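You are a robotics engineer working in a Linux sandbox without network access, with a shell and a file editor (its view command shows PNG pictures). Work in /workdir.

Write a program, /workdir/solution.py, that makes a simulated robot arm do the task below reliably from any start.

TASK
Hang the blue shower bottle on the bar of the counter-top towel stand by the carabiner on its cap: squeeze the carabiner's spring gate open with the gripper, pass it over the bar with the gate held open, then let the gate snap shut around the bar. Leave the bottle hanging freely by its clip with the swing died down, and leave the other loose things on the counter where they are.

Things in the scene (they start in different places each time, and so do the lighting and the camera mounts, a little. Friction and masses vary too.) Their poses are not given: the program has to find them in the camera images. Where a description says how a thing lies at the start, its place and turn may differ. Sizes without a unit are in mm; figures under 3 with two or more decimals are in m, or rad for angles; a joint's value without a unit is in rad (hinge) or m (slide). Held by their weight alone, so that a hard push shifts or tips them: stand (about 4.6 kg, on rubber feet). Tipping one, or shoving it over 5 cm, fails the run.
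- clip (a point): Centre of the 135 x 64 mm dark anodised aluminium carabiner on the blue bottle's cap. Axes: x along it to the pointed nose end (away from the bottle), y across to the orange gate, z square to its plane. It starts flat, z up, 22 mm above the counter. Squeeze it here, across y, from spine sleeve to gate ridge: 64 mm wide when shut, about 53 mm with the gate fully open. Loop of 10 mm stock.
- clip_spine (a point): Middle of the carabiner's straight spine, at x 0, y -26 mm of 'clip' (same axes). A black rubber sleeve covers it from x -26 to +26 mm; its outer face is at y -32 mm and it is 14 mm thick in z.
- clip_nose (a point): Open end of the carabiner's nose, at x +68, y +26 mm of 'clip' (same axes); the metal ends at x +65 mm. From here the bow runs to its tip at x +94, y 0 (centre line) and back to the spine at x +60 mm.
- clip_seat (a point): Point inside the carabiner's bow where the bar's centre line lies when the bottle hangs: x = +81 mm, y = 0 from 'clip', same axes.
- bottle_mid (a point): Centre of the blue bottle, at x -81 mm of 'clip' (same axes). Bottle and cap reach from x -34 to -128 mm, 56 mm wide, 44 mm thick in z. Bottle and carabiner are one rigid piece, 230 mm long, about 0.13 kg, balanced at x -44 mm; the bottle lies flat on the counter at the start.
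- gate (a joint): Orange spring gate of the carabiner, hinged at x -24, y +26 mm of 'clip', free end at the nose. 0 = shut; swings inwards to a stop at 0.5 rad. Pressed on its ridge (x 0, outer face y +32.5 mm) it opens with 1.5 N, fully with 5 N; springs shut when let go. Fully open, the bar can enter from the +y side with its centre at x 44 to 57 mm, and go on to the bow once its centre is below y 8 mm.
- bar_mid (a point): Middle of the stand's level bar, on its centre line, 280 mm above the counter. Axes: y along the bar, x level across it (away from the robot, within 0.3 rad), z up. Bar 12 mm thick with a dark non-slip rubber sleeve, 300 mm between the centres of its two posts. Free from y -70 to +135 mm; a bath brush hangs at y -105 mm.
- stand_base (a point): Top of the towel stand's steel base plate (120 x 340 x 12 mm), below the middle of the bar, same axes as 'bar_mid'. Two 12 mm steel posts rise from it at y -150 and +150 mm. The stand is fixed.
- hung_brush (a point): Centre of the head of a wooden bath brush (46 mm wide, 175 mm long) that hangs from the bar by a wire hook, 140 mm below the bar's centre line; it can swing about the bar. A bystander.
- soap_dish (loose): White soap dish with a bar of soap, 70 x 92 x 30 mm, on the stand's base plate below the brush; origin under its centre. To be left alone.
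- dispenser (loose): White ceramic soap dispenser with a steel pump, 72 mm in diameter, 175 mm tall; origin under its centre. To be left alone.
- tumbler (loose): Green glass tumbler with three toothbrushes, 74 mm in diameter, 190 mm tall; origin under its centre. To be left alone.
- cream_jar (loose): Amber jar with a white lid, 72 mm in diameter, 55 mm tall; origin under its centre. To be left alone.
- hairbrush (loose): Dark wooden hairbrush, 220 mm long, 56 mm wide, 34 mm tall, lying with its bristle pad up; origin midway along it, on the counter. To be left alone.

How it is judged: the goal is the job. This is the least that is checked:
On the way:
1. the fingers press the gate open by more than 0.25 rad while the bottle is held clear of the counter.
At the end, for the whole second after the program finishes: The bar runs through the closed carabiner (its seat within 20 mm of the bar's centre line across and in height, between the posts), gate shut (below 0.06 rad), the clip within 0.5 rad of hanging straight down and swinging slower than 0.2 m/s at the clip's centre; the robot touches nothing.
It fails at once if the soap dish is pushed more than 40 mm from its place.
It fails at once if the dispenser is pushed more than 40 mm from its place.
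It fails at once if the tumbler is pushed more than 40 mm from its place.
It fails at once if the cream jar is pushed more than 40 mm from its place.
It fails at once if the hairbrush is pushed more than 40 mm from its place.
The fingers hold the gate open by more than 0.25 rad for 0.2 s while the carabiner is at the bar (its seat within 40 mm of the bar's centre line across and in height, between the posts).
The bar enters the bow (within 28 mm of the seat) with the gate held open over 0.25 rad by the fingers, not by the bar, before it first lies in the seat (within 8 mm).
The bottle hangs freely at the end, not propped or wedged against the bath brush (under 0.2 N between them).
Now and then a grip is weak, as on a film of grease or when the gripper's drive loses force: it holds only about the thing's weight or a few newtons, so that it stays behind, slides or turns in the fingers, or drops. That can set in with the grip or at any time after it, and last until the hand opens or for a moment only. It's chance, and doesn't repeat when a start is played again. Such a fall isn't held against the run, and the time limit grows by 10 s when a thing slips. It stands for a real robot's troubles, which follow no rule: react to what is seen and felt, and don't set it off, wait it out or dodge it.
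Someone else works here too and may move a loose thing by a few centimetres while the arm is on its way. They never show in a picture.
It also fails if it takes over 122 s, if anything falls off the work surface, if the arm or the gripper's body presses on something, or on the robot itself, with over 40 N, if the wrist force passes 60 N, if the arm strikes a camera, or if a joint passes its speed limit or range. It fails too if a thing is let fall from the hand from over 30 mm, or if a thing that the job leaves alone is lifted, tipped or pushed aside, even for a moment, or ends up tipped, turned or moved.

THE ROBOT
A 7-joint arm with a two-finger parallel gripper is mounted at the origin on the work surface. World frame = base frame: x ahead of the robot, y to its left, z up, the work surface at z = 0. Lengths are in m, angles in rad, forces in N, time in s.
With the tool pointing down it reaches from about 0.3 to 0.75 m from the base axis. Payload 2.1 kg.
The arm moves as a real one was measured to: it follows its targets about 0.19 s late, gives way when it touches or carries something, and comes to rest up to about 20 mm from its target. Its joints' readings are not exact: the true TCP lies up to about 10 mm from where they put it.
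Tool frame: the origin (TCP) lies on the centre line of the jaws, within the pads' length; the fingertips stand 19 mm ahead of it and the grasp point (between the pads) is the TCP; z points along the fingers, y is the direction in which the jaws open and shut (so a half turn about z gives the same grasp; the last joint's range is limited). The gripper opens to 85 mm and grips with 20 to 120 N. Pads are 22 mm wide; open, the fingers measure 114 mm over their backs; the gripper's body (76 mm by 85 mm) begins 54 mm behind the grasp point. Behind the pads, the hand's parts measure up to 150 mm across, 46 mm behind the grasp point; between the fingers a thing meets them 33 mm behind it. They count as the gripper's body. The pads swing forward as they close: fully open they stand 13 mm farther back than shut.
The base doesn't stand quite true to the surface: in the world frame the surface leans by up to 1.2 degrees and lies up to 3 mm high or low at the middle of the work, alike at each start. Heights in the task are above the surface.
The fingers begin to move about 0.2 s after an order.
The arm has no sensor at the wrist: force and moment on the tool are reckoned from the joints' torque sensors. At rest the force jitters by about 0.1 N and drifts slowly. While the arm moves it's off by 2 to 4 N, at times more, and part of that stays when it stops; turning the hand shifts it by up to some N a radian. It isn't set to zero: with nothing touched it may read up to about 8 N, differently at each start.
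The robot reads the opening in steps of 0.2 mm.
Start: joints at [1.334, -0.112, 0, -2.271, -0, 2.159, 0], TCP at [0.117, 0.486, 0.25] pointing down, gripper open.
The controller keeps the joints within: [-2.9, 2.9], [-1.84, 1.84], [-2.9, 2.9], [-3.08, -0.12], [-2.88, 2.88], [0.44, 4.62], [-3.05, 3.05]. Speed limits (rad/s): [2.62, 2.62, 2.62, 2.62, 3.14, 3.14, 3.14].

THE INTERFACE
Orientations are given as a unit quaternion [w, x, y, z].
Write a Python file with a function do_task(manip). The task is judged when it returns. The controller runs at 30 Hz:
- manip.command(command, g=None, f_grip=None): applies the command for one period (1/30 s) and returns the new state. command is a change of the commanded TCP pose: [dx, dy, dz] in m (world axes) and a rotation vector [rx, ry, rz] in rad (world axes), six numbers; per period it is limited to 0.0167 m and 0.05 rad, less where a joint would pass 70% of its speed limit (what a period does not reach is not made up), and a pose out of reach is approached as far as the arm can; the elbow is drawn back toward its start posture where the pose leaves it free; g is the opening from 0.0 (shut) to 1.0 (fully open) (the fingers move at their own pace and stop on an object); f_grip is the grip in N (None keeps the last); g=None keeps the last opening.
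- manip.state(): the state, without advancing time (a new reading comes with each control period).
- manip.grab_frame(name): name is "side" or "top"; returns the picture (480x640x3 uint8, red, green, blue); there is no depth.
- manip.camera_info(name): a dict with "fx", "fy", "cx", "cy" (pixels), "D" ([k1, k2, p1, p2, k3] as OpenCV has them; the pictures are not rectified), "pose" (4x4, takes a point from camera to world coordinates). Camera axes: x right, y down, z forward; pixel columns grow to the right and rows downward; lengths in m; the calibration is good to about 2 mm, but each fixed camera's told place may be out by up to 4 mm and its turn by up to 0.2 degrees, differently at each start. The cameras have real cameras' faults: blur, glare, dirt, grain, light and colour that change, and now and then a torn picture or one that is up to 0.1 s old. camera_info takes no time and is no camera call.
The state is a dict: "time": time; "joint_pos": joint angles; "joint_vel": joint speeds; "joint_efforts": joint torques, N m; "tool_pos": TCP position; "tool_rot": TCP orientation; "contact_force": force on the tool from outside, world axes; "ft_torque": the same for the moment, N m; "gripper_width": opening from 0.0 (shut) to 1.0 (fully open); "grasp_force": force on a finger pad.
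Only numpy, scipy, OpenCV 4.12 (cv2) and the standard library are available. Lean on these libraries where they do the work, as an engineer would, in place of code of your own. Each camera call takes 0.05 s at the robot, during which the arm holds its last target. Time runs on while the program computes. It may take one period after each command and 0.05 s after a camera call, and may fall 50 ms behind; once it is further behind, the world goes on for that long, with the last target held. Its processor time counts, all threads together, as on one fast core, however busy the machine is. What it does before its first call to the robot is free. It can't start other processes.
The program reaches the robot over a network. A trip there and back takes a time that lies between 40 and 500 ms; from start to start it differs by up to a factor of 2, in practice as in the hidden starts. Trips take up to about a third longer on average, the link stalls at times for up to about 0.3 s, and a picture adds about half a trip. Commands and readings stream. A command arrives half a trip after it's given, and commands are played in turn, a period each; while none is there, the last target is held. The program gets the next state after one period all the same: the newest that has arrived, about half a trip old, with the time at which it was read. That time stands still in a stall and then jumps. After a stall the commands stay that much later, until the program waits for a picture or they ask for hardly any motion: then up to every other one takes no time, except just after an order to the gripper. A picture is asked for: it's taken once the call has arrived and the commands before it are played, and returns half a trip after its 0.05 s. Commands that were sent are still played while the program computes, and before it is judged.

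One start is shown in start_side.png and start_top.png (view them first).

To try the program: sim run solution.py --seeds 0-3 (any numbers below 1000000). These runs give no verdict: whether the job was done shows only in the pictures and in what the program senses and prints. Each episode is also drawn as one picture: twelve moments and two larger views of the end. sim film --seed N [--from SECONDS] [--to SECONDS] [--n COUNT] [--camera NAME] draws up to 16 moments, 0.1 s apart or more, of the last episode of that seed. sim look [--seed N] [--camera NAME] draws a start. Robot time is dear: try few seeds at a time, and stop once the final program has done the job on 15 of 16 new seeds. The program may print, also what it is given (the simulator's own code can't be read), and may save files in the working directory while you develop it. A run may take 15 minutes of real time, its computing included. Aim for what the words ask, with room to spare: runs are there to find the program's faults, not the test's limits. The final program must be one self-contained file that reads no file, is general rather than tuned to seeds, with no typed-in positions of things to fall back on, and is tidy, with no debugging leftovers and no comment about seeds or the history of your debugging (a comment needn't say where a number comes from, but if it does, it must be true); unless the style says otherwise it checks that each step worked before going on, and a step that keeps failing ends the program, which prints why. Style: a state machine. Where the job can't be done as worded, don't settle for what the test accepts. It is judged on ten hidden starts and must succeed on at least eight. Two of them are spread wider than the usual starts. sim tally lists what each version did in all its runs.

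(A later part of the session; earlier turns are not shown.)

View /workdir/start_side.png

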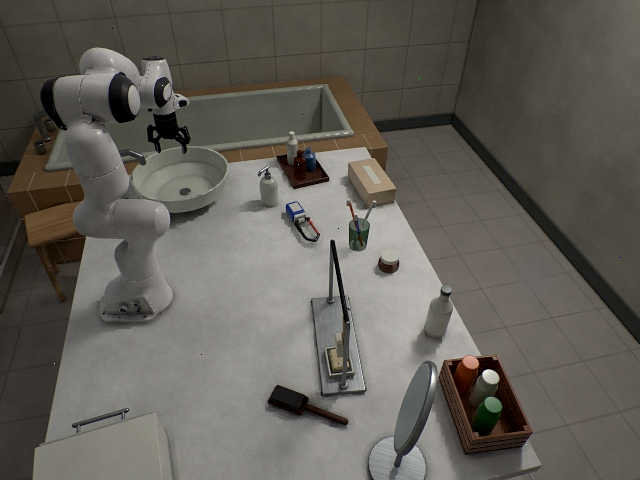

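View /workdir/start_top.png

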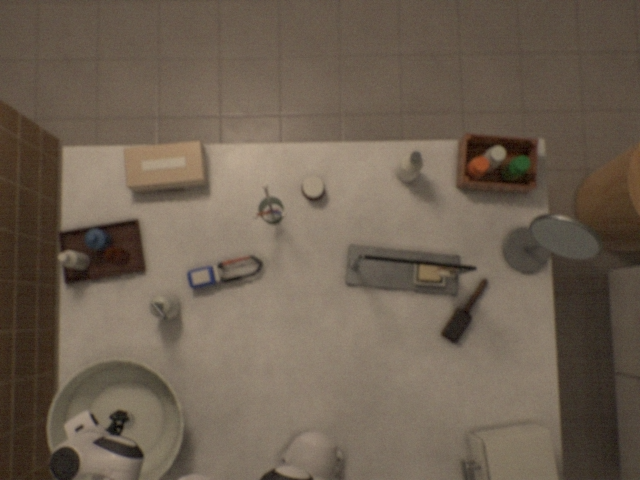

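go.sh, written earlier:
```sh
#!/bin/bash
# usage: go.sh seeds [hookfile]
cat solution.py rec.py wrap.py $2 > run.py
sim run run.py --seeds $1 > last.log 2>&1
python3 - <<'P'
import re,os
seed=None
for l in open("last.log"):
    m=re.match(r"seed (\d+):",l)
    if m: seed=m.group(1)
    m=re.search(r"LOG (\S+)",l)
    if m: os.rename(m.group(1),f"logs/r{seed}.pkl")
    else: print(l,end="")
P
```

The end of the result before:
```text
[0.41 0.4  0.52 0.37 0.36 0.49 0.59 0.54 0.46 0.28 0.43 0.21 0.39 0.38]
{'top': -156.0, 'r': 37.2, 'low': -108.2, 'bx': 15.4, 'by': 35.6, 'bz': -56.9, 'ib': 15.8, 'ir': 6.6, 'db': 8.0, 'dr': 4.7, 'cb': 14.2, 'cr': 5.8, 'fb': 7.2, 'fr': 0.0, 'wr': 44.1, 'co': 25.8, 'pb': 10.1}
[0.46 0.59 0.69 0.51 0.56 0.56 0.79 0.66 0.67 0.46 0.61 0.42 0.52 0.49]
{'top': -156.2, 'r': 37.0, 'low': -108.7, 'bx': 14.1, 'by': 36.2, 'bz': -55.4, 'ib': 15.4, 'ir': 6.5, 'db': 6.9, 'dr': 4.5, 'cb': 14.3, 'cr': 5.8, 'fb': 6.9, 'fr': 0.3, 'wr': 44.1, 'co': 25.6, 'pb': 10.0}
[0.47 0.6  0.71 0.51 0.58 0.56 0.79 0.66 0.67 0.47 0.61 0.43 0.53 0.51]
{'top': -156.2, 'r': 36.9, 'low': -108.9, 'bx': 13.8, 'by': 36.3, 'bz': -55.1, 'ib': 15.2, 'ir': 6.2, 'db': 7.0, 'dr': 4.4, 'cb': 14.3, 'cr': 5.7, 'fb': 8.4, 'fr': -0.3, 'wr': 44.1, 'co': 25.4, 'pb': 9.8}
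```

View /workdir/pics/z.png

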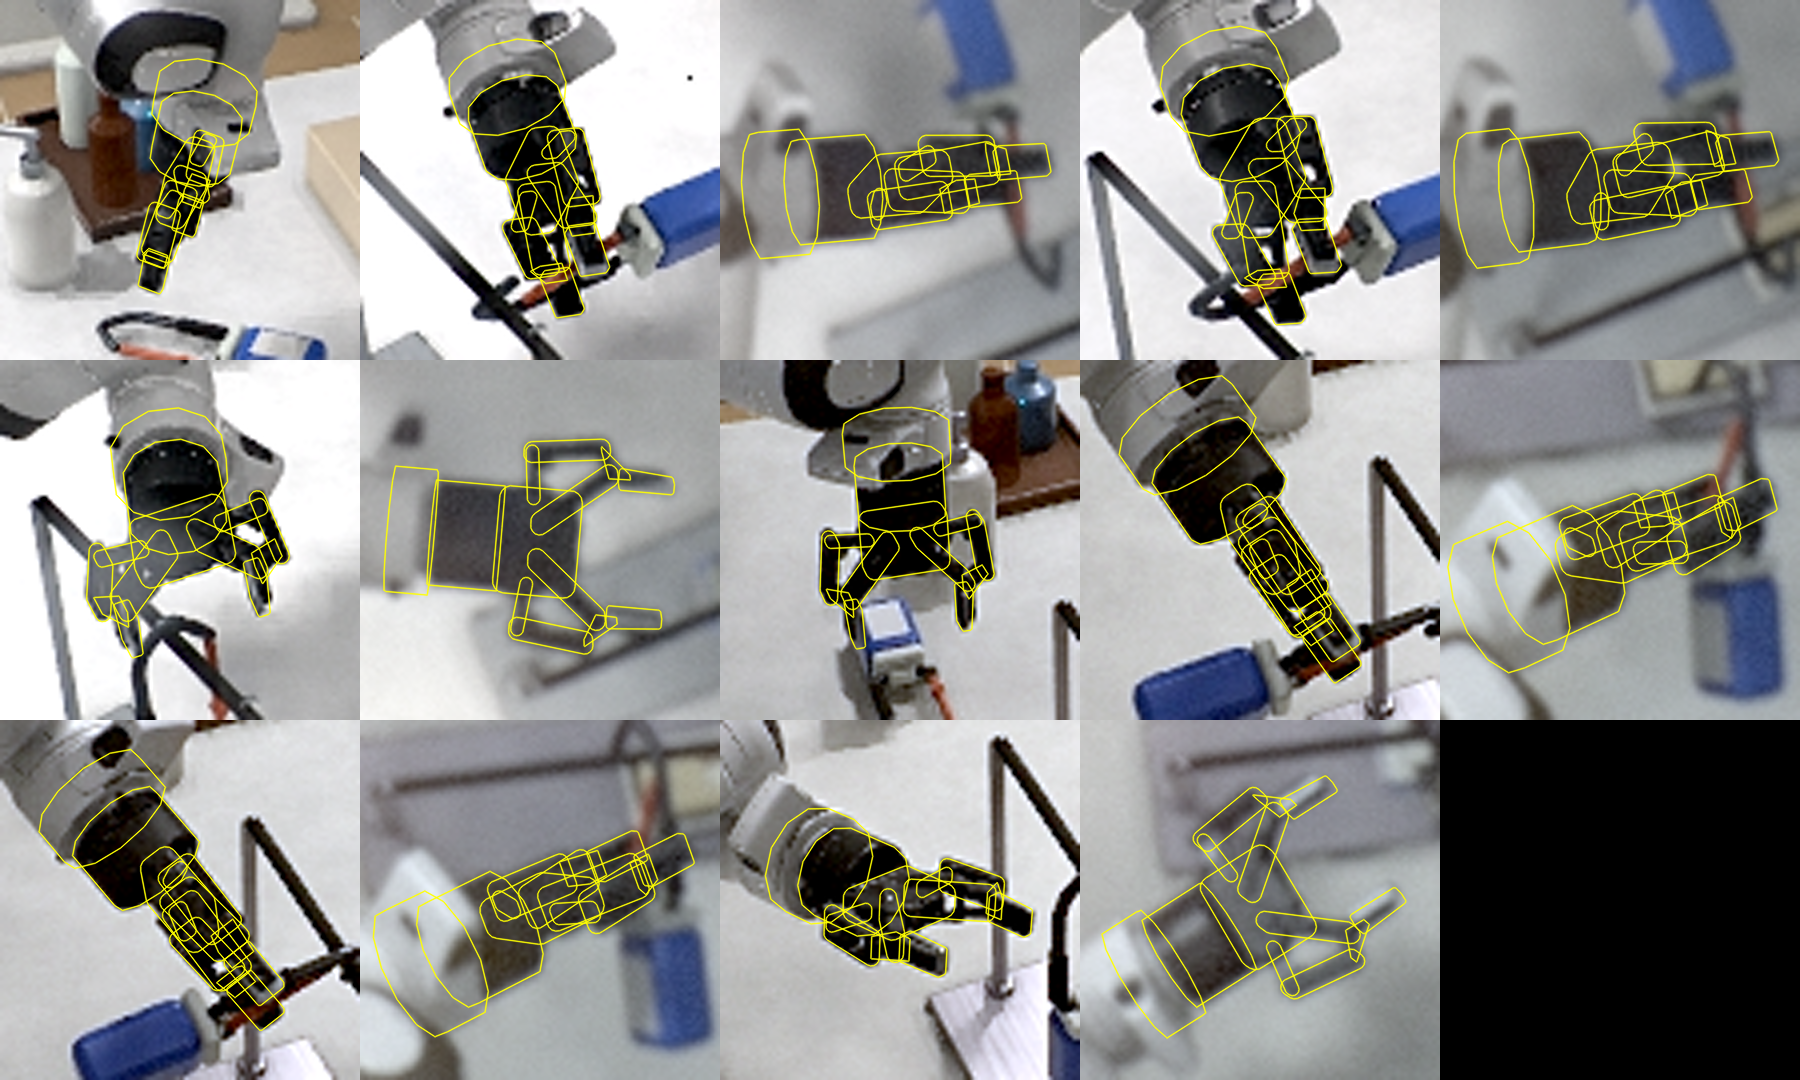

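```bash
cd /workdir; export OMP_NUM_THREADS=1 OPENBLAS_NUM_THREADS=1; cat > a6.py <<'E'
from show import *
out=[]
for seed in sys.argv[1].split(","):
    L=load(seed); N={n[0]:n for n in L["notes"]}; cams=[Camera(c,L["info"][c]) for c in("side","top")]; s=N["watch"][5]
    for c,Q in zip(cams,s["cams"]): c.pose=Q
    for i,c in enumerate(cams):
        for f in range(N["watch"][3]+i,N["watch"][4],2):
            im=overlay(c,L["frames"][f][1],[],4 if i==0 else 8,90 if i==0 else 45,apply(s["stand"],[[0,-.02,.18]])[0]); cv2.putText(im,f'{L["frames"][f][2]["time"]:.1f}',(3,14),0,.5,(0,0,255)); out.append(im)
sheet(out,5)
E
python3 a6.py 1,3; sim film --seed 3 --from 41.3 --to 45.8 --n 16 --camera side
```

View /workdir/pics/z.png

```text
picture: /workdir/pics/part_0_3.png
```

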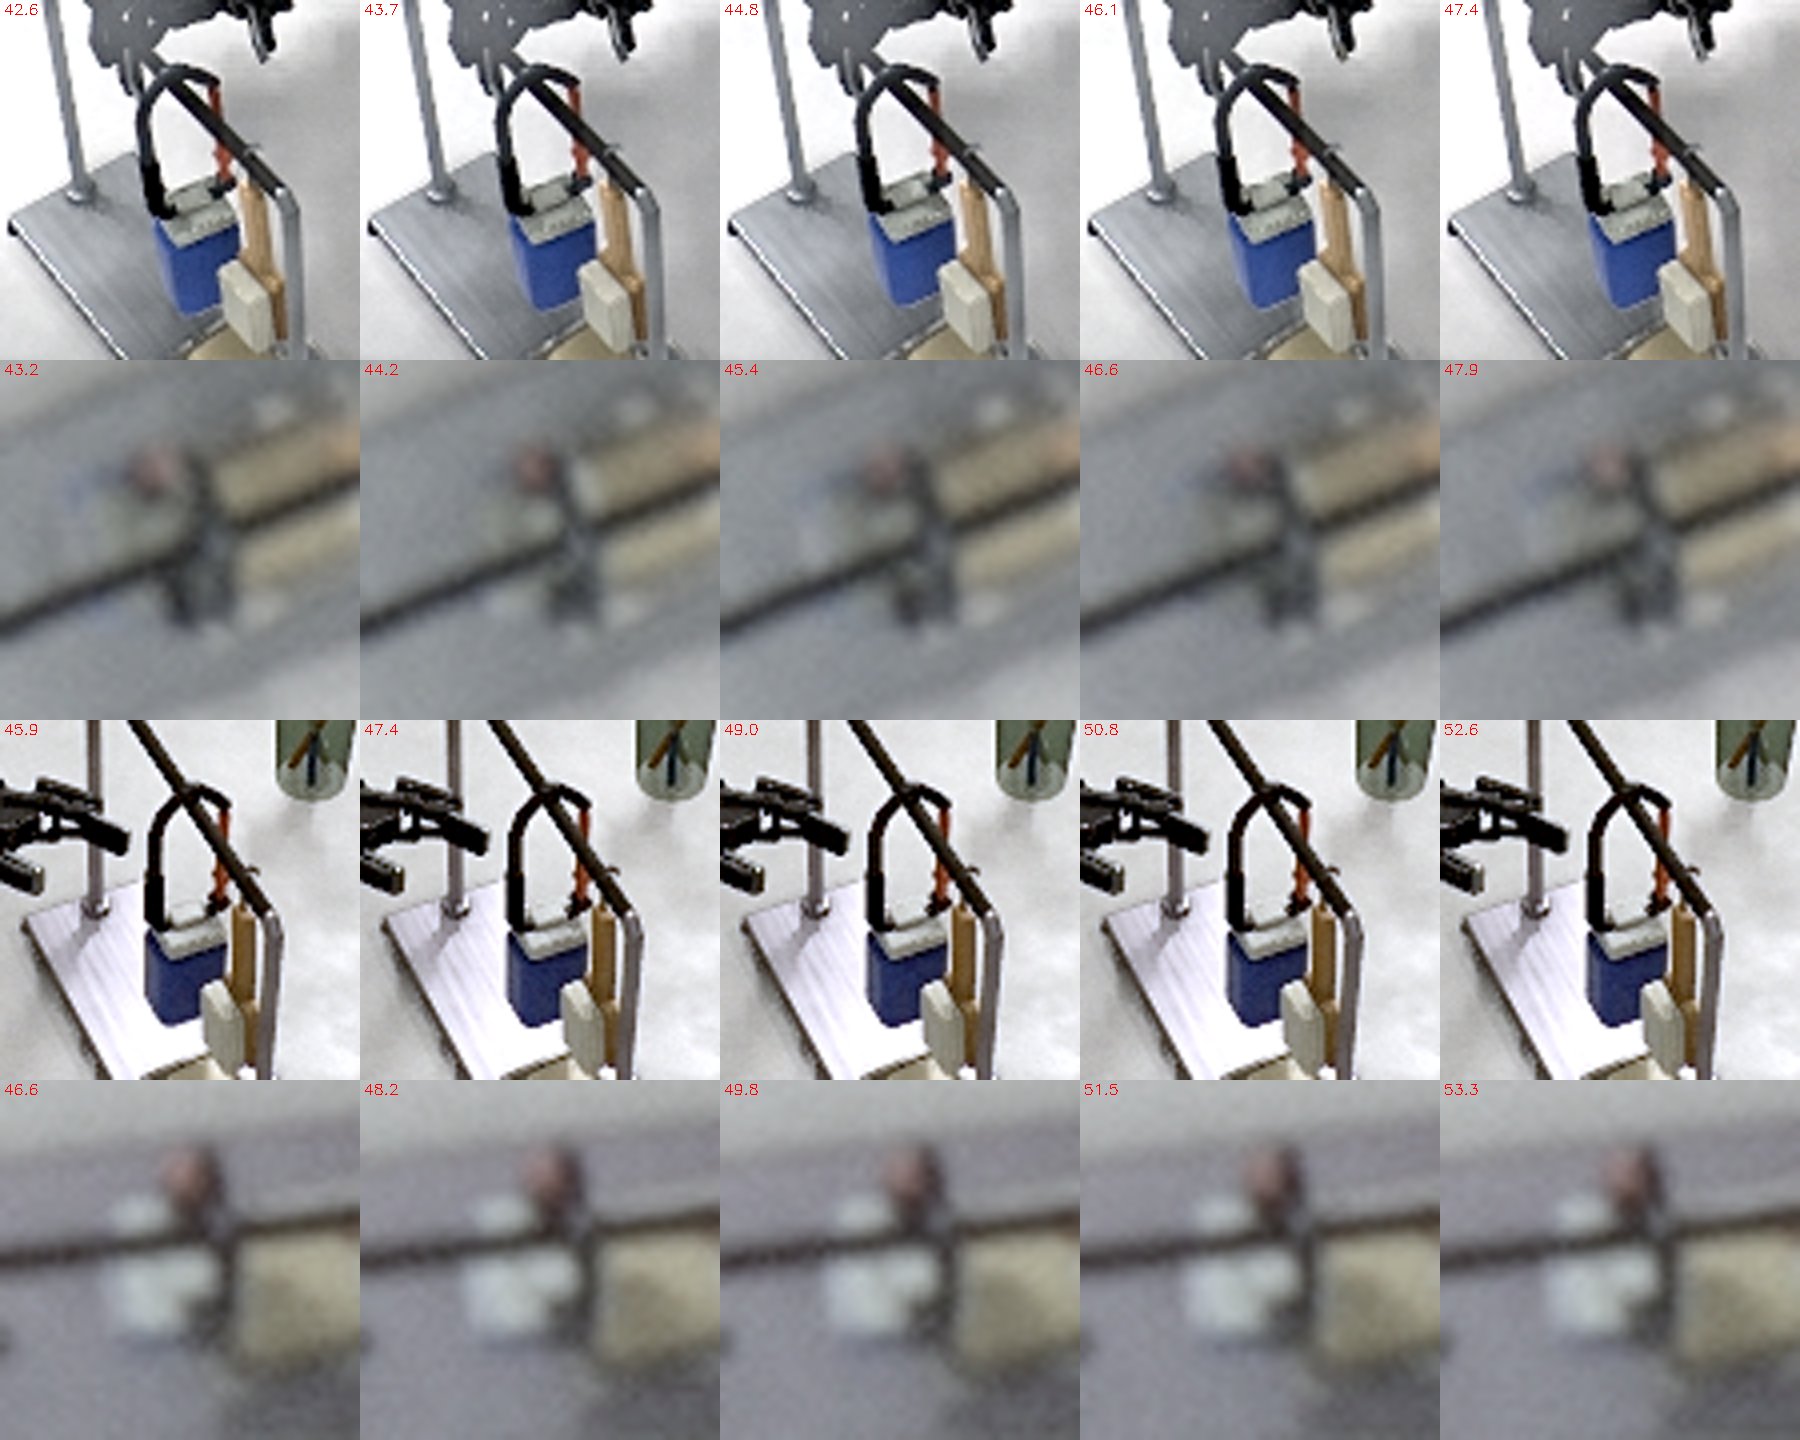

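```bash
cd /workdir; python3 - <<'E'
s=open("solution.py").read()
def rep(a,b,cnt=1):
    global s
    assert s.count(a)>=1,a
    s=s.replace(a,b)
def between(a,b,new):
    global s
    i=s.index(a); j=s.index(b,i) if b else len(s)
    s=s[:i]+new+s[j:]
between('    parts = [("wrist", *drum(44, -200','# ---------------------------------------------------------------- arm model','''    parts = [("wrist", *drum(44, -185, -156)), ("hand", *drum(37, -156, -109)),
             ("hand", *box((-14, 14), (-36, 36), (-112, -55), 8))]
    for side in (-1, 1):
        heel = (half + 25.5, knuckle - 6.5)
        parts += [link([(13, -83), (half + 7.5, knuckle)], side, 15, 6),
                  link([(30.6, -88.7), elbow], side, 7, 4.5),
                  link([elbow, heel], side, 14, 6),
                  link([heel, (half + 7.5, knuckle), (half + 8, knuckle + 14)], side, 8, 0),
                  link([(half + 2, knuckle + 9), (half + 2, knuckle + 42.5), (half + 7, knuckle + 42.5),
                        (half + 10, knuckle + 9)], side, 11, 2)]
    return parts


OPEN_FINGERTIPS = grid([-11, 11], [-45, 45], [6]) / 1000


''')
rep('''    return [(TOOL, *box((-38, 38), (-42.5, 42.5), (-160, -54), 15)),
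''','''    return [(TOOL, *box((-38, 38), (-42.5, 42.5), (-160, -72), 20)),
            (TOOL, *box((-29, 29), (-42.5, 42.5), (-100, -54), 10)),
''')
between("def fit_hand(","def find_uprights",'''def fit_hand(views, tool, width, hidden, spread):
    """How far the hand is seen from where it was thought to be."""
    parts = placed(tool, hand_parts(width))
    matches = [Match(view, parts[1:], hidden, (0, 0, 8), backdrop=True) for view in views]

    def residual(shift):
        moved = placed(pose(pos=shift), parts)
        return np.concatenate([m.residual(m.camera.depth_sorted(moved)) for m in matches])

    return fit(residual, spread, 12)


def fit_held(views, tool, width, grip, hidden):
    """Fits the hand with the bottle in it: the hand's shift, the grip, and how well it is seen.

    The grip is the clip's pose in the tool's frame.  Between the pads the clip can only slide
    in its x-z plane and turn about its y axis.
    """
    gate = np.interp(width, [SQUEEZED, .064], [.5, 0])
    hand = hand_parts(width)
    shift = fit_hand(views, tool, width, hidden + placed(tool @ grip, bottle_parts(gate)), [.008] * 3)
    tool = pose(pos=shift) @ tool
    turns = motion(grid([0], [0], [0], [0], np.arange(-1.6, 1.61, .05), [0]))
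    slides = motion(grid(np.arange(-.08, .021, .004), [0], np.arange(-.02, .021, .004), [0], [0], [0]))
    grips = (grip @ turns[:, None] @ slides).reshape(-1, 4, 4)
    grip = grips[bottle_scores(views, tool @ grips, hidden, gate).sum(0).argmax()]

    def model(p):
        return placed(pose(pos=p[:3]) @ tool, hand + placed(grip @ motion(p[3:]), bottle_parts(gate)))

    matches = [Match(view, model(np.zeros(9))[1:], hidden, backdrop=True) for view in views]

    def residual(p):
        parts = model(p)
        return np.concatenate([m.residual(m.camera.depth_sorted(parts)) for m in matches])

    p = fit(residual, [.005, .005, .005, .008, .0015, .008, .04, .1, .05])
    grip = grip @ motion(p[3:])
    score = bottle_scores(views, (pose(pos=p[:3]) @ tool @ grip)[None], hidden, gate).sum()
    return shift + p[:3], grip, score


def fit_hanging(side, stand, face, hidden):
    """The pose of the bottle if it hangs from the bar with this face to +y, and how well it is seen."""
    def model(p):
        swung = motion(np.asarray(p) @ np.eye(6)[[1, 3, 4, 5]] + (0, 0, BAR_HEIGHT, 0, 0, 0))
        return stand @ swung @ pose(NOSE_UP) @ face @ pose(pos=(-.08, 0, 0))

    options = grid(np.arange(-.07, .11, .005), np.linspace(-.2, .2, 5), np.linspace(-.3, .3, 13), [-.3, 0, .3])
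    start = options[bottle_scores([side], model(options), hidden)[0].argmax()]
    match = Match(side, placed(model(start), bottle_parts()), hidden, backdrop=True)
    clip = model(start + fit(lambda p: match.residual(side.camera.depth_sorted(
        placed(model(start + p), bottle_parts()))), [.01, .1, .1, .2]))
    return clip, bottle_scores([side], clip[None], hidden)[0, 0]


''')
rep('''OPEN, SQUEEZED = .085, .053
GRIP_POINT = .003
''','''GRIP_POINT = .001
''')
rep('''CLIP_HEIGHT = .022
''','''CLIP_HEIGHT = .022
OPEN, SQUEEZED = .085, .053
NOSE_UP = np.array([[0, 1, 0], [0, 0, 1], [1, 0, 0.]])
''')
rep('''(115, 62), (44, 52), (45, 15), (57, 5), (66, -1), (76, 0)
NOSE_UP = np.array([[0, 1, 0], [0, 0, 1], [1, 0, 0.]])
''','''(112, 68), (44, 57), (45, 15), (57, 5), (66, -1), (76, 0)
''')
between("def plan_transit(","# ---------------------------------------------------------------- moving",'''def plan_transit(start, goal, obstacles, width, grip=None):
    """Tool poses from start to goal: back, up, across in joint space and down, as low as is clear."""
    if norm(pose_error(goal, start) * [1, 1, 0, .3, .3, .3]) < .06:
        return [goal]
    best_room, best = -np.inf, None
    for back, height in itertools.product((0, .06, .12), (.33, .38, .43, .48)):
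        clear = backed_off(start, back)
        corners = [start, clear, *(raised(T, max(0, height - T[2, 3])) for T in (clear, goal)), goal]
        away, up, _, down = ([nudged(a, s * pose_error(b, a)) for s in np.linspace(0, 1, 6)]
                             for a, b in zip(corners, corners[1:]))
        q, reached = solve_joints(away + up + down)
        q[:12, 6], q[:11:-1, 6] = np.unwrap(q[:12, 6]), np.unwrap(q[:11:-1, 6])
        across = np.linspace(q[11], q[12], 30)
        room = obstacles.room(np.vstack([q[2:-2], across]), width, grip).min() - 3 * (not reached.all())
        if room > best_room + .1:
            best_room, best = room, away + up + list(link_frames(across)[:, TOOL]) + down
        if room > 1.2:
            break
    return best


def plan_laying_down(picked_at, clip, grip):
    """Tool poses that set a drooping bottle's foot on the counter and tip it flat where it lay."""
    droop = max(0, np.arcsin((picked_at @ grip)[2, 0]))
    pads = inv(grip)[0, 3]
    length = .128 + pads
    return [pose(pos=clip[:3, 0] * (pads + length * (np.cos(angle) - 1)))
            @ raised(picked_at, length * np.sin(angle) + CLIP_HEIGHT * (np.cos(angle) - 1) + .003)
            for angle in np.linspace(droop, 0, 8)]


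''')
between("# ---------------------------------------------------------------- moving",None,'''# ---------------------------------------------------------------- moving

class Trouble(Exception):
    """A step did not work."""


class Arm:
    """Streams tool poses, given in the cameras' frame, and makes up for the arm's friction."""

    CONTACT = 4.5

    def __init__(self, manip):
        self.manip, self.state = manip, manip.state()
        self.sent = self.goal = link_frames(HOME)[0, TOOL]
        self.history = deque([self.sent] * 2 * RATE, 2 * RATE)
        self.forces = deque([self.state["contact_force"]] * 5, 5)
        self.trips = []
        self.shift = np.zeros(3)      # where the hand is seen, less where its joints put it
        self.bias = np.zeros(6)       # what is added to the goal so that the hand gets there
        self.rest_force = np.zeros(3)

    @property
    def reading(self):
        rot = Rotation.from_quat(self.state["tool_rot"], scalar_first=True)
        return pose(rot.as_matrix(), self.state["tool_pos"])

    @property
    def tool(self):
        return pose(pos=self.shift) @ self.reading

    @property
    def width(self):
        return self.state["gripper_width"] * OPEN

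    @property
    def push(self):
        return np.mean(self.forces, 0) - self.rest_force

    @property
    def lag(self):
        """Periods from giving a command to reading its effect."""
        return int(RATE * (min(np.median(self.trips), .8) + .22))

    def link_parts(self):
        frames = link_frames(self.state["joint_pos"])[0]
        return [("arm", apply(frames[link], points) + self.shift, radius) for link, points, radius in ARM_SOLIDS]

    def add_shift(self, change):
        """Corrects the belief of where the hand is, without moving it."""
        self.goal = pose(pos=change) @ self.goal
        self.shift = self.shift + change

    def zero_force(self):
        self.rest_force = np.mean(self.forces, 0)

    def picture(self, camera):
        before = self.manip.state()["time"]
        frame = self.manip.grab_frame(camera.name)
        self.state = self.manip.state()
        self.trips.append(max(self.state["time"] - before - .05, 0) / 1.5)
        self.history.extend([self.sent] * RATE)
        return View(camera, frame)

    def step(self, goal, trim=False, opening=None, grip_force=None):
        """One period towards the goal."""
        self.goal = goal
        change = pose_error(nudged(pose(pos=-self.shift) @ goal, self.bias), self.sent)
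        change /= max(1, norm(change[:3]) / .016, norm(change[3:]) / .048)
        self.sent = nudged(self.sent, change)
        self.history.append(self.sent)
        drift = 4 * norm(change[3:])  # turning the hand shifts the force reading
        self.rest_force = self.rest_force + self.push.clip(-drift, drift)
        before, self.state = self.state["time"], self.manip.command(change, opening, grip_force)
        if self.state["time"] > before:
            self.forces.append(self.state["contact_force"])
            if trim:
                self.trim_bias()

    def trim_bias(self):
        """Lets the bias follow the arm's error, but gives way to a contact instead of fighting it.

        The link's delay varies, so the reading is compared with the nearest of the recent targets.
        """
        played = np.array(self.history)[-self.lag - 9:-self.lag + 1]
        errors = pose_error(played, self.reading) - self.bias
        error, push = errors[norm(errors * [1, 1, 1, .1, .1, .1], axis=1).argmin()], self.push
        if norm(push) > self.CONTACT:
            error[:3] += push * (max(0, -error[:3] @ push) / norm(push) ** 2 + .0002)
        self.bias += .1 * error

    def hold(self, seconds, **options):
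        for _ in range(int(seconds * RATE)):
            self.step(self.goal, **options)

    def glide(self, poses, speed, spin=.5, trim=True, check=lambda: None):
        """Moves smoothly through the poses.  Each period, check may raise Trouble or return True to stop."""
        poses = np.array([self.goal, *poses])
        legs = pose_error(poses[1:], poses[:-1])
        spans = np.maximum(norm(legs[:, :3], axis=1) / speed, norm(legs[:, 3:], axis=1) / spin)
        times = np.r_[0, np.cumsum(spans * RATE + 1e-6)]
        ramp = int(np.clip(60 * speed, 7, 15)) | 1
        ticks = np.arange(-ramp // 2, times[-1] + ramp // 2 + 1).clip(0, times[-1])
        rots = Slerp(times, Rotation.from_matrix(poses[:, :3, :3]))(ticks).as_matrix()
        places = np.stack([np.interp(ticks, times, axis) for axis in poses[:, :3, 3].T], 1)
        rots, places = (uniform_filter1d(x, ramp, 0, mode="nearest") for x in (rots, places))
        for rot, place in zip(Rotation.from_matrix(rots).as_matrix(), places):
            self.step(pose(rot, place), trim)
            if check():
                return

    def settle(self, tolerance, patience, check=lambda: None):
        """Waits for the hand to come to rest at the goal; returns how far off it stays."""
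        for tick in range(self.lag + int(patience * RATE)):
            self.step(self.goal, trim=tick >= self.lag // 2)
            check()
            distance = norm(pose_error(self.goal, self.tool) * [1, 1, 1, .08, .08, .08])
            speed = norm(jacobian(link_frames(self.state["joint_pos"]))[0, :3] @ self.state["joint_vel"])
            if tick >= self.lag and distance < tolerance and speed < .006:
                break
        return distance

    def catch_up(self):
        """Waits until the readings show the effect of all commands given so far."""
        self.hold(self.lag / RATE + .1)

    def move_fingers(self, opening, grip_force=None):
        self.hold(self.lag / RATE + .6, opening=opening, grip_force=grip_force)


# ---------------------------------------------------------------- the job

HOVER = .11
FIRM_GRIP, LIGHT_GRIP = 60, 20
GATE_HELD_OPEN = (.045, .0565)
EMPTY_HAND = .006
MAX_FAILURES = 4
LAST_LOOK_TIME = 116


class Job:
    """The state machine.  Each state is a method that returns the next state, or None when done.

    A state that finds its step has not worked raises Trouble, which leads to its recovery state.
    """

    def __init__(self, manip):
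        self.cameras = [Camera(name, manip.camera_info(name)) for name in ("side", "top")]
        self.arm = Arm(manip)
        self.stand = self.obstacles = None
        self.clip = None                    # the clip's pose where the bottle lies or last lay
        self.tilt = self.turned = None      # how the hand takes it
        self.grip = None                    # the clip's pose in the tool's frame
        self.hanging = None
        self.lowered = 0.0

    def run(self):
        recovery = {self.survey: self.survey, self.search: self.park, self.park: self.search,
                    self.approach: self.park, self.sight: self.search,
                    self.straddle: self.rise, self.grasp: self.rise, self.rise: self.search,
                    self.carry: self.check_hold, self.aim: self.check_hold, self.line_up: self.back_out,
                    self.thread: self.back_out, self.confirm: self.back_out, self.back_out: self.confirm,
                    self.check_hold: self.put_down, self.put_down: self.put_down,
                    self.lower: self.lower, self.release: self.release, self.watch: self.search}
        failures = Counter()
        state = self.survey
        while state:
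            try:
                state = state()
            except Trouble as trouble:
                failures[state] += 1
                print(f"{self.arm.state['time']:.1f} s, {state.__name__}: {trouble}")
                if failures[state] >= MAX_FAILURES:
                    print(f"Giving up: {state.__name__} keeps failing.")
                    return
                self.arm.catch_up()
                state = recovery[state]

    # Helpers

    def look(self):
        return [self.arm.picture(camera) for camera in self.cameras]

    def stand_parts(self):
        return placed(self.stand, STAND[2:] + BRUSH)

    def all_that_hides(self):
        return self.stand_parts() + self.arm.link_parts() + placed(self.arm.tool, hand_parts(self.arm.width))

    @property
    def face_down(self):
        return self.clip[2, 2] < 0

    def grasp_pose(self):
        return self.clip @ inv(nominal_grip(self.tilt, self.turned, self.face_down, OPEN))

    def tool_at(self, bar, lowered=0.0):
        return self.hanging.clip(self.stand, bar, lowered) @ inv(self.grip)

    def bar_in_clip(self, grip):
        """Where the bar crosses the clip's plane, in mm."""
        bar = inv(self.arm.tool @ grip) @ raised_on(self.stand, BAR_HEIGHT)
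        return 1000 * (bar[:2, 3] - bar[:2, 1] * bar[2, 3] / bar[2, 1])

    def gate_held_open(self):
        return GATE_HELD_OPEN[0] < self.arm.width < GATE_HELD_OPEN[1]

    def hand_empty(self):
        return self.arm.width < EMPTY_HAND

    def check_force(self, limit=12):
        if norm(self.arm.push) > limit:
            raise Trouble(f"the hand met {norm(self.arm.push):.0f} N")

    def check_grip(self, force_limit=12):
        if not self.gate_held_open():
            raise Trouble(f"the fingers are {self.arm.width * 1000:.0f} mm apart, not holding the gate open")
        self.check_force(force_limit)

    def travel(self, goal, grip=None, check=None):
        self.arm.zero_force()
        self.arm.bias[:3] = self.arm.bias[:3].clip(-.005, .005)
        path = plan_transit(self.arm.goal, goal, self.obstacles, OPEN if grip is None else SQUEEZED, grip)
        self.arm.glide(path, .3, 1.1, False, check or (lambda: self.check_force(22)))
        self.arm.catch_up()

    def see_grip(self):
        """Looks at the bottle in the hand.  Returns the grip, or None, and corrects the hand's place."""
        views, arm = self.look(), self.arm
        shift, grip, score = fit_held(views, arm.tool, arm.width, self.grip,
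                                      self.stand_parts() + arm.link_parts()[:-2])
        if score < .5:
            return None
        arm.add_shift(shift)
        return grip

    def has_slipped(self, grip):
        moved = pose_error(inv(nominal_grip(self.tilt, self.turned, self.face_down)) @ grip, np.eye(4))
        return abs(moved[0]) > .016 or abs(moved[2]) > .016 or abs(moved[4]) > .25

    # States: finding and taking the bottle

    def survey(self):
        """Finds the stand, the bottle and the tall things, and brings the two cameras to agree."""
        views = side, top = self.look()
        self.stand = spot_stand(top)
        if self.stand is None:
            raise Trouble("the stand is not seen")
        self.clip, seen = fit_lying([top], spot_bottle(top, self.stand_parts()), self.stand_parts())
        if seen < .6:
            raise Trouble("the bottle is not seen")
        align_side_camera(side, self.clip, self.stand_parts())
        self.stand, seen = fit_stand(views, self.stand)
        if seen < .4:
            raise Trouble("the stand is not seen clearly")
        bottle = placed(self.clip, bottle_parts())
        self.obstacles = Obstacles(self.stand, find_uprights(views, self.stand_parts() + bottle))
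        for view in views:
            view.camera.backdrop = np.where(view.camera.mask(bottle, grow=4)[..., None],
                                            cv2.blur(view.image, (61, 61)), view.image)
        return self.approach

    def approach(self):
        room, self.tilt, self.turned = plan_grasp(self.clip, self.stand, self.obstacles)
        if room < 0:
            raise Trouble("there is no room to take the bottle and hang it")
        self.travel(raised(self.grasp_pose(), HOVER))
        return self.sight

    def sight(self):
        """Finds the bottle afresh from just above it, as it may have been moved, and the hand too."""
        views, arm = self.look(), self.arm
        hidden = self.all_that_hides()
        clip, seen = fit_lying(views, spot_bottle_near(views, self.clip, hidden), hidden)
        if seen < .5:
            raise Trouble("the bottle is no longer where it lay")
        before, self.clip = self.grasp_pose(), clip
        rooms, _ = self.obstacles.room_at([before, self.grasp_pose()], OPEN)
        if rooms[1] < min(.5, rooms[0] - .2):
            return self.approach
        arm.add_shift(fit_hand(views[:1], arm.tool, arm.width, self.stand_parts() + placed(clip, bottle_parts()),
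                               [.015, .015, .0003]))
        return self.straddle

    def straddle(self):
        """Lowers the open fingers either side of the clip until they touch the counter.

        The side camera cannot tell where along its line of sight the hand is; the touch settles that.
        """
        arm, goal = self.arm, self.grasp_pose()
        arm.zero_force()
        arm.glide([raised(goal, .08), raised(goal, .03)], .1, check=self.check_force)
        arm.settle(.003, 1.2, self.check_force)
        arm.zero_force()
        arm.glide([goal], .04, check=self.check_force)
        arm.glide([raised(goal, -.04)], .018, trim=False, check=lambda: arm.push[2] > arm.CONTACT)
        arm.catch_up()
        height = apply(inv(COUNTER) @ arm.tool, OPEN_FINGERTIPS)[:, 2].min()
        if arm.push[2] < 2.5 or abs(height) > .016:
            raise Trouble(f"the fingers stopped {height * 1000:.0f} mm above the counter")
        sight_line = arm.tool[:3, 3] - self.cameras[0].eye
        arm.add_shift(-height * sight_line / sight_line[2])
        return self.grasp

    def grasp(self):
        arm = self.arm
        arm.glide([raised(arm.goal, self.grasp_pose()[2, 3] - arm.goal[2, 3]), self.grasp_pose()], .06, trim=False)
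        if arm.settle(.002, 2) > .007:
            raise Trouble("the fingers did not get to the carabiner's middle")
        arm.zero_force()
        arm.move_fingers(0.0, FIRM_GRIP)
        self.check_grip(25)
        self.grip = nominal_grip(self.tilt, self.turned, self.face_down)
        self.hanging = plan_hanging(self.stand, self.obstacles, self.grip, self.face_down)[0]
        return self.carry

    # States: hanging it

    def carry(self):
        self.travel(self.tool_at(STAGE), self.grip, lambda: self.check_grip(22))
        return self.aim

    def aim(self):
        """Measures where the clip is beside the bar, and plans the hanging for the grip as it is."""
        grip = self.see_grip()
        if grip is None:
            raise Trouble("the bottle is not seen in the hand")
        hanging, room, *_ = plan_hanging(self.stand, self.obstacles, grip, self.face_down, [self.hanging.side])
        self.grip = grip
        if self.has_slipped(grip) or room < 0:
            print("The bottle sits badly in the fingers; taking it anew.")
            return self.put_down
        self.hanging, self.lowered = hanging, 0.0
        return self.line_up

    def line_up(self):
        self.arm.zero_force()
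        self.arm.glide([self.tool_at(STAGE), self.tool_at(ENTRY)], .05, check=self.check_grip)
        if self.arm.settle(.002, 2, self.check_grip) > .006:
            raise Trouble("the open gate did not line up with the bar")
        return self.thread

    def thread(self):
        """Passes the open gate over the bar.  Once the bar is in the bow, the gate may do as it likes."""
        def check():
            if self.bar_in_clip(self.grip)[0] < THROAT[0]:
                self.check_grip()
            self.check_force()

        self.arm.zero_force()
        self.arm.glide([self.tool_at(bar) for bar in (MOUTH, THROAT, BOW)], .025, check=check)
        self.arm.settle(.003, .5, check)
        return self.confirm

    def confirm(self):
        grip = None if self.hand_empty() else self.see_grip()
        if self.hand_empty():
            return self.release
        if grip is None:
            raise Trouble("the bottle is not seen in the hand")
        x, y = self.bar_in_clip(grip)
        if not (50 < x < 90 and abs(y) < 20):
            raise Trouble(f"the bar is at ({x:.0f}, {y:.0f}) mm, not in the bow")
        if not self.has_slipped(grip):
            self.grip = grip
        return self.lower

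    def lower(self):
        """Turns the clip about the bar until the bottle is underneath, and brings the bar to its seat."""
        arm = self.arm

        def check():
            self.check_force(15)
            return self.hand_empty()

        steps = np.linspace(0, 1, 12)
        poses = np.array([self.tool_at(BOW, s) for s in steps])
        done = norm(pose_error(poses, arm.goal)[:, 3:], axis=1).argmin()
        arm.zero_force()
        arm.glide([*poses[done:], self.tool_at(SEAT, 1)], .02, .25, check=check)
        if not self.hand_empty():
            arm.settle(.002, .8, check)
        return self.release

    def release(self):
        arm = self.arm
        arm.move_fingers(1.0)
        if arm.width < OPEN - .005:
            raise Trouble("the fingers did not open")
        arm.zero_force()
        arm.glide([backed_off(arm.goal)], .04, check=self.check_force)
        arm.catch_up()
        return self.watch

    def watch(self):
        """Checks that the bottle hangs from the bar, and waits until it is still."""
        arm, feet = self.arm, []
        face = FACE_DOWN if self.face_down else np.eye(4)
        deadline = min(arm.state["time"] + 25, LAST_LOOK_TIME)
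        for pause in itertools.cycle((.1, .25, .4)):
            clip, score = fit_hanging(arm.picture(self.cameras[0]), self.stand, face, self.stand_parts())
            if score < .15:
                raise Trouble("the bottle is not seen hanging from the bar")
            feet.append(self.cameras[0].project(apply(clip, [(-.1, 0, 0)])[0]))
            if len(feet) >= 4 and np.ptp(feet[-4:], axis=0).max() < 1:
                print("The bottle hangs still on the bar.")
                return None
            if arm.state["time"] > deadline:
                print("The bottle hangs on the bar, but was not seen to come to rest.")
                return None
            arm.hold(pause)

    # States: recovering

    def rise(self):
        """Opens the fingers and lifts them off the bottle, which lies on the counter."""
        self.arm.move_fingers(1.0)
        self.arm.glide([raised(self.arm.goal, HOVER + self.clip[2, 3] - self.arm.goal[2, 3])], .1, trim=False)
        self.arm.catch_up()
        return self.sight

    def back_out(self):
        """Takes the clip off the bar the way it came."""
        if self.hand_empty():
            return self.release
        way = [self.tool_at(bar) for bar in (BOW, THROAT, MOUTH, ENTRY, STAGE)]
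        here = self.arm.goal[:3, 3]
        detours = [norm(a[:3, 3] - here) + norm(b[:3, 3] - here) - norm(a[:3, 3] - b[:3, 3])
                   for a, b in zip(way, way[1:])]
        self.arm.glide(way[np.argmin(detours) + 1:], .03, check=lambda: self.check_force(16))
        self.arm.catch_up()
        return self.check_hold

    def check_hold(self):
        if self.hand_empty():
            print("The bottle has slipped out of the fingers.")
            self.arm.move_fingers(1.0)
            return self.search
        return self.carry if self.gate_held_open() else self.put_down

    def put_down(self):
        """Lays the bottle back where it was taken from, however it now sits in the fingers."""
        arm, place = self.arm, self.grasp_pose()

        def check():
            self.check_force(22)
            return self.hand_empty()

        near = norm(pose_error(place, arm.goal)[:2]) < .03
        self.travel(raised(place, arm.goal[2, 3] - place[2, 3] if near else .23), self.grip, check)
        grip = None if self.hand_empty() else self.see_grip()
        if self.hand_empty():
            return self.check_hold
        path = plan_laying_down(place, self.clip, self.grip if grip is None else grip)
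        arm.zero_force()
        arm.glide([raised(path[0], .02)], .12, trim=False, check=check)
        arm.step(arm.goal, grip_force=LIGHT_GRIP)
        arm.glide(path, .06, check=lambda: norm(arm.push) > 15)
        arm.catch_up()
        return self.rise

    def park(self):
        """Takes the arm out of the cameras' way."""
        self.travel(raised(link_frames(HOME)[0, TOOL], .08))
        return self.search

    def search(self):
        """Looks for the bottle on the whole counter."""
        views, hidden = self.look(), self.all_that_hides()
        clip, seen = fit_lying(views, spot_bottle(views[1], hidden), hidden)
        if seen < .6:
            raise Trouble("the bottle is not seen lying on the counter")
        self.clip = clip
        return self.approach


def do_task(manip):
    Job(manip).run()
''')
rep("raised_on(self.stand, BAR_HEIGHT)","self.stand @ pose(pos=(0, 0, BAR_HEIGHT))")
rep("        self.lowered = 0.0\n","")
rep("self.hanging, self.lowered = hanging, 0.0","self.hanging = hanging")
rep("def plan_hanging(stand, obstacles, grip, face_down):","def plan_hanging(stand, obstacles, grip, face_down, sides=(1, -1)):")
rep("itertools.product((1, -1), (-.025","itertools.product(sides, (-.025")
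rep('''    scores = bottle_scores([top], poses, hidden)[0]
    return poses[scores.argmax()], scores.max()''','''    return poses[bottle_scores([top], poses, hidden)[0].argmax()]''')
rep('''    for reach, swing in ((.054, .54), (.008, .08)):
        steps = np.linspace(-reach, reach, 25 if reach > .01 else 9)
        poses = clip @ motion(grid(steps, steps, [0], [0], [0], np.linspace(-swing, swing, 13)))
        scores = bottle_scores(views, poses, hidden).sum(0)
        clip = poses[scores.argmax()]
    return clip, scores.max()
''','''    for reach, count, swing in ((.06, 27, .54), (.008, 9, .08)):
        steps = np.linspace(-reach, reach, count)
        poses = clip @ motion(grid(steps, steps, [0], [0], [0], np.linspace(-swing, swing, 13)))
        clip = poses[bottle_scores(views, poses, hidden).sum(0).argmax()]
    return clip
''')
between("def fit_bottle(","def align_side",'''def fit_lying(views, clip, hidden):
    """Refines the pose of the bottle lying flat; also returns how well it is seen."""
    matches = [Match(view, placed(clip, bottle_parts()), hidden) for view in views]

    def model(p):
        return clip @ motion([p[0], p[1], 0, 0, 0, p[2]])

    def residual(p):
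        parts = placed(model(p), bottle_parts())
        return np.concatenate([m.residual(m.camera.depth_sorted(parts)) for m in matches])

    return model(fit(residual, [.01, .01, .1])), max(m.explained for m in matches)


''')
open("solution.py","w").write(s)
w=open("wrap.py").read()
w=w.replace(",uprights=j.uprights",",spheres=None if j.obstacles is None else j.obstacles.spheres").replace("self.bar_in_clip()","self.bar_in_clip(self.grip)").replace("grasp carry","straddle grasp line_up check_hold carry").replace('name=="carry"','name in("carry","aim")')
w=w.replace("    if \"HOOK\"",'''    def spy(name,fmt):
        f=globals()[name]
        def g(*a,**k):
            r=f(*a,**k); print("       ",name,fmt(r)); return r
        globals()[name]=g
    spy("fit_held",lambda r:f"score {r[2]:.2f}"); spy("fit_lying",lambda r:f"seen {r[1]:.2f} at {r[0][:3,3]*1e3} up {r[0][2,2]:.0f}")
    spy("fit_hanging",lambda r:f"score {r[1]:.2f} foot {apply(inv(j.stand)@r[0],[(-.1,0,0)])[0]*1e3}"); spy("plan_grasp",lambda r:f"room {r[0]:.2f} {r[1:]} stand {j.stand[:2,3]*1e3} {j.stand[1,0]:.2f}")
    if "HOOK"''')
open("wrap.py","w").write(w)
w=open("show.py").read().replace("+WRIST_CAP[1:]","").replace('elif name=="watch"','elif name=="watch" or s["grip"] is None'); open("show.py","w").write(w)
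E
./go.sh 0,2,11,15
```

```text
seed 0: ran (53.36 s, 3.57 s of it while the program computed)
  peaks (forces smoothed over 0.04 s; joint_speed as a share of its limit): {'wrist_N': 10.47, 'joint_speed': 0.39}
  printed:
            fit_lying seen 0.92 at [ 566.4 -204.3   23. ] up 1
      1.1 survey    w 85.1 err [ 0.   0.1  2.1  3.9 -1.   0. ] shift [0. 0. 0.]
            plan_grasp room 0.84 (0, False) stand [598.4 131.8] -0.19
      7.2 approach  w 85.1 err [  2.5  -0.3   5.7  14.8 -26.3  14. ] shift [0. 0. 0.] F 6.4
            fit_lying seen 0.91 at [ 566.1 -204.    23. ] up 1
      8.6 sight     w 85.1 err [  0.3  -2.6   9.4  -6.7 -15.3  16.9] shift [0.8 6.8 0. ] tilt 0 lag 18
     15.2 straddle  w 85.1 err [  2.4  -0.4 -16.9   3.1  -0.8  -4. ] shift [ 1.5  9.4 -3.3] F 10.8
     19.9 grasp     w 50.1 err [-2.1  1.3 -1.6  0.7  1.8 -1.6] shift [ 1.5  9.4 -3.3] F 10.8
     23.7 carry     w 50.1 err [  7.6  -5.7  -4.9 -18.7 -38.7   9.3] shift [ 1.5  9.4 -3.3] F 4.8 (1, -0.025, 0.65, 0.15, False)
            fit_held score 1.07
     25.2 aim       w 50.1 err [  5.9  -1.9   1.2  -9.  -34.4  14.4] shift [-1.1  6.2 -2.8] (1, -0.025, 0.65, 0.3, False) grip [-2.4 -0.2 -6.   5.7 90.3 -5.7]
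     30.6 line_up   w 50.1 err [-2.   1.7 -2.5 16.6  5.4 -7.8] shift [-1.1  6.2 -2.8] F 2.3
     34.7 thread    w 50.1 err [-6.  -2.5 -3.   2.  -1.5  1.8] shift [-1.1  6.2 -2.8] F 2.7 bar [60.3  1.6]
            fit_held score 1.02
     36.2 confirm   w 50.1 err [-3.2 -0.7  1.9  7.7 -1.5  3. ] shift [-1.3  4.9 -3.6] grip [ -1.7  -0.8  -4.9  11.8  95.2 -14.9] bar [62.8 -3.2]
     43.8 lower     w 50.1 err [ -2.4  -0.7  -1.    1.3 -11.5 -14.6] shift [-1.3  4.9 -3.6] F 4.5 bar [74.4 -3.3]
     47.7 release   w 85.1 err [-1.1  1.6  0.4 -5.6 22.  -1.3] shift [-1.3  4.9 -3.6] F 3.8
            fit_hanging score 0.73 foot [  1.1 -32.9 100.2]
            fit_hanging score 0.72 foot [  1.1 -32.9 100.1]
            fit_hanging score 0.73 foot [  1.2 -31.9 100.1]
            fit_hanging score 0.73 foot [  1.2 -31.9 100.1]
    The bottle hangs still on the bar.
     51.7 watch     w 85.1 err [ 0.5  1.1  1.1 -4.2 19.1  2.6] shift [-1.3  4.9 -3.6] F 1.8
seed 2: ran (50.6 s, 3.3 s of it while the program computed)
  peaks (forces smoothed over 0.04 s; joint_speed as a share of its limit): {'wrist_N': 12.53, 'joint_speed': 0.23}; upsets: ['bottle was moved 19 mm at 6.3 s']
  printed:
            fit_lying seen 0.88 at [ 622.1 -149.5   21.5] up 1
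      0.9 survey    w 85.1 err [ 0.   0.1  2.1  4.  -1.   0. ] shift [0. 0. 0.]
            plan_grasp room 0.94 (0, False) stand [566.4 200.1] -0.14
      6.9 approach  w 85.1 err [  2.    1.4   6.6  10.7 -21.4 -22.6] shift [0. 0. 0.] F 3.3
            fit_lying seen 1.00 at [ 639.2 -157.4   21.3] up 1
      7.9 sight     w 85.1 err [  0.3  -1.    9.9  -7.4 -13.9 -14.8] shift [ 2.8  5.2 -0. ] tilt 0 lag 15
     14.5 straddle  w 85.1 err [  0.2   0.3 -18.    0.8  -1.4  -1.1] shift [ 3.8  7.7 -3.3] F 11.5
     19.0 grasp     w 49.4 err [-1.1  0.5 -1.6  0.2  1.2  0.7] shift [ 3.8  7.7 -3.3] F 12.9
     22.9 carry     w 49.4 err [  6.8  -3.8   1.6 -10.1 -42.9  22. ] shift [ 3.8  7.7 -3.3] F 4.9 (1, -0.025, 0.65, 0.3, False)
            fit_held score 1.10
     24.0 aim       w 49.4 err [  5.7  -3.6   1.4  -5.9 -37.1  21.7] shift [-0.1  6.1 -5.1] (1, -0.025, 0.65, 0.3, False) grip [-3.2 -1.2 -5.5 22.9 54.6 22.6]
     28.5 line_up   w 49.4 err [ 0.5  1.  -1.4  8.9  6.3 -1.7] shift [-0.1  6.1 -5.1] F 3.2
     32.6 thread    w 49.4 err [-5.3 -2.4 -3.6  0.7 -2.1  0.7] shift [-0.1  6.1 -5.1] F 2.0 bar [60.6  2.3]
            fit_held score 1.06
     33.8 confirm   w 49.4 err [-3.  -0.8  1.2  5.7 -0.8  1.8] shift [ 0.4  5.2 -6. ] grip [-2.3 -2.4 -4.7 31.3 56.4 14.5] bar [62.1 -2. ]
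     41.0 lower     w 49.4 err [ -1.5  -0.   -1.9   5.1  -5.7 -10.9] shift [ 0.4  5.2 -6. ] F 2.7 bar [73.7 -1.5]
     44.8 release   w 85.1 err [-2.   1.5  1.1 -8.8 18.  -3.3] shift [ 0.4  5.2 -6. ] F 2.8
            fit_hanging score 0.53 foot [ -0.3 -14.4 100.1]
            fit_hanging score 0.52 foot [ -0.6 -19.5 100. ]
            fit_hanging score 0.51 foot [ -0.6 -20.8 100. ]
            fit_hanging score 0.51 foot [ -0.7 -22.8 100. ]
            fit_hanging score 0.51 foot [ -0.6 -22.7 100. ]
    The bottle hangs still on the bar.
     49.0 watch     w 85.1 err [-0.5  1.   1.6 -5.7 13.9  1. ] shift [ 0.4  5.2 -6. ] F 1.7
seed 11: ran (52.44 s, 4.11 s of it while the program computed)
  peaks (forces smoothed over 0.04 s; joint_speed as a share of its limit): {'wrist_N': 16.79, 'joint_speed': 0.42}
  printed:
            fit_lying seen 0.93 at [ 481.4 -224.4   24.5] up 1
      0.8 survey    w 85.1 err [ 0.   0.2  2.1  3.9 -0.9  0. ] shift [0. 0. 0.]
            plan_grasp room 0.67 (0, False) stand [470.  289.6] -0.18
      7.6 approach  w 85.1 err [  3.4  -1.8  -2.8   9.3 -25.7  13.1] shift [0. 0. 0.] F 3.4
            fit_lying seen 0.87 at [ 482.7 -223.5   24.5] up 1
      8.7 sight     w 85.1 err [  2.   -1.7   6.7   0.5 -21.2  15.1] shift [-5.6  5.3 -0. ] tilt 0 lag 15
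     14.4 straddle  w 85.1 err [  1.9   0.2 -16.4  -4.    1.2 -22.6] shift [-5.2  7.4 -2.9] F 14.8
     18.9 grasp     w 50.8 err [-2.2  1.3 -1.5  0.1  1.6 -1.5] shift [-5.2  7.4 -2.9] F 17.3
     23.2 carry     w 50.8 err [  4.3  -2.    0.8  -0.1 -30.9  14.9] shift [-5.2  7.4 -2.9] F 4.2 (1, -0.025, 0.5, 0.45, False)
            fit_held score 0.93
     24.2 aim       w 50.8 err [ 2.3 -2.2  0.6 14.1 -8.7 14.7] shift [-11.8   2.3  -2. ] (1, -0.025, 0.35, 0.45, False) grip [-0.4 -1.5 -6.1 -8.8 94.5 29.2]
     29.4 line_up   w 50.8 err [-0.9  0.4 -1.5  7.3  4.5 -6. ] shift [-11.8   2.3  -2. ] F 2.7
     33.5 thread    w 50.8 err [-4.1 -1.9 -3.  -0.6 -3.6 -0.5] shift [-11.8   2.3  -2. ] F 3.2 bar [61.9  1.5]
            fit_held score 0.86
     34.4 confirm   w 50.8 err [-2.2 -2.  -0.8  0.8 -0.9  0.5] shift [-10.9   0.2  -1.6] grip [ -0.5  -0.7  -5.3 -24.1  84.2  31.6] bar [62.9 -0.3]
     41.3 lower     w 50.8 err [ -4.   -0.6  -2.2   4.4   0.6 -12.3] shift [-10.9   0.2  -1.6] F 2.5 bar [72.3 -2.5]
     45.0 release   w 85.1 err [-0.6  1.2  0.9  2.   7.2  0.2] shift [-10.9   0.2  -1.6] F 3.0
            fit_hanging score 0.49 foot [ 14.8 -39.1 101.5]
            fit_hanging score 0.52 foot [  1.6 -39.5 101.2]
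            fit_hanging score 0.52 foot [ -0.7 -39.  100.7]
            fit_hanging score 0.55 foot [ -0.6 -24.2 100. ]
            fit_hanging score 0.53 foot [ -0.7 -26.  100. ]
            fit_hanging score 0.53 foot [ -0.5 -25.  100. ]
            fit_hanging score 0.52 foot [ -0.7 -25.8 100. ]
    The bottle hangs still on the bar.
     50.8 watch     w 85.1 err [ 0.3  0.9  2.2 -1.3  2.7  3.5] shift [-10.9   0.2  -1.6] F 2.6
seed 15: ran (49.8 s, 3.62 s of it while the program computed)
  peaks (forces smoothed over 0.04 s; joint_speed as a share of its limit): {'wrist_N': 17.08, 'joint_speed': 0.25}
  printed:
            fit_lying seen 0.90 at [ 444.6 -273.7   25.6] up 1
      0.9 survey    w 85.1 err [ 0.   0.1  2.1  3.9 -0.9 -0. ] shift [0. 0. 0.]
            plan_grasp room 0.94 (0, False) stand [521.5 155.4] -0.17
      7.5 approach  w 85.1 err [  3.1  -1.7 -11.    7.1 -20.7  10.6] shift [0. 0. 0.] F 3.7
            fit_lying seen 0.93 at [ 444.7 -273.7   25.6] up 1
      8.8 sight     w 85.1 err [  2.8  -1.5   7.    2.2 -24.   13.2] shift [-3.9  7.9  0. ] tilt 0 lag 15
     14.7 straddle  w 85.1 err [  1.5  -0.2 -18.   -3.7   2.8 -15.8] shift [-3.6  9.7 -2.7] F 12.7
     19.2 grasp     w 49.2 err [-2.7  0.7 -1.9 -0.1  1.  -1.9] shift [-3.6  9.7 -2.7] F 16.5
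     23.7 carry     w 49.2 err [  6.9  -3.9   1.5 -11.8 -25.8  29. ] shift [-3.6  9.7 -2.7] F 3.5 (1, -0.025, 0.65, 0.3, False)
            fit_held score 1.23
     24.8 aim       w 49.2 err [  6.7  -4.3   1.5 -12.  -25.5  27. ] shift [-7.2  6.  -4. ] (1, -0.025, 0.65, 0.45, False) grip [-3.7 -2.3 -3.9 48.9 67.4 30.2]
     29.4 line_up   w 49.2 err [ 1.6  0.1 -0.5  1.7  5.1  2.3] shift [-7.2  6.  -4. ] F 2.1
     33.4 thread    w 49.2 err [-5.8 -0.1 -4.1  2.  -2.6  1.3] shift [-7.2  6.  -4. ] F 3.1 bar [59.7  2.9]
            fit_held score 1.03
     34.5 confirm   w 49.2 err [-2.6 -0.6  0.3  4.1 -1.5  1.3] shift [-6.4  6.1 -2.9] grip [-4.  -2.6 -5.8 60.8 77.7 24.7] bar [62.9 -1.8]
     41.1 lower     w 49.2 err [-0.4  1.  -1.3 -0.  -8.8 -8.1] shift [-6.4  6.1 -2.9] F 3.1 bar [74.6 -0.6]
     44.9 release   w 85.1 err [-1.3  1.6  1.6 -5.7 15.7 -1.3] shift [-6.4  6.1 -2.9] F 2.9
            fit_hanging score 0.41 foot [  3.5 -30.7 100.2]
            fit_hanging score 0.42 foot [  1.5 -30.  100.1]
            fit_hanging score 0.42 foot [  1.4 -31.5 100.2]
            fit_hanging score 0.42 foot [  1.4 -32.5 100.2]
    The bottle hangs still on the bar.
     48.2 watch     w 85.1 err [-0.5  2.4  0.5  0.1 15.6  3.6] shift [-6.4  6.1 -2.9] F 1.6
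seed 0 drawn, picture: /workdir/pics/film_25_0.png
seed 2 drawn, picture: /workdir/pics/film_25_2.png
seed 11 drawn, picture: /workdir/pics/film_25_11.png
seed 15 drawn, picture: /workdir/pics/film_25_15.png
4 run
```

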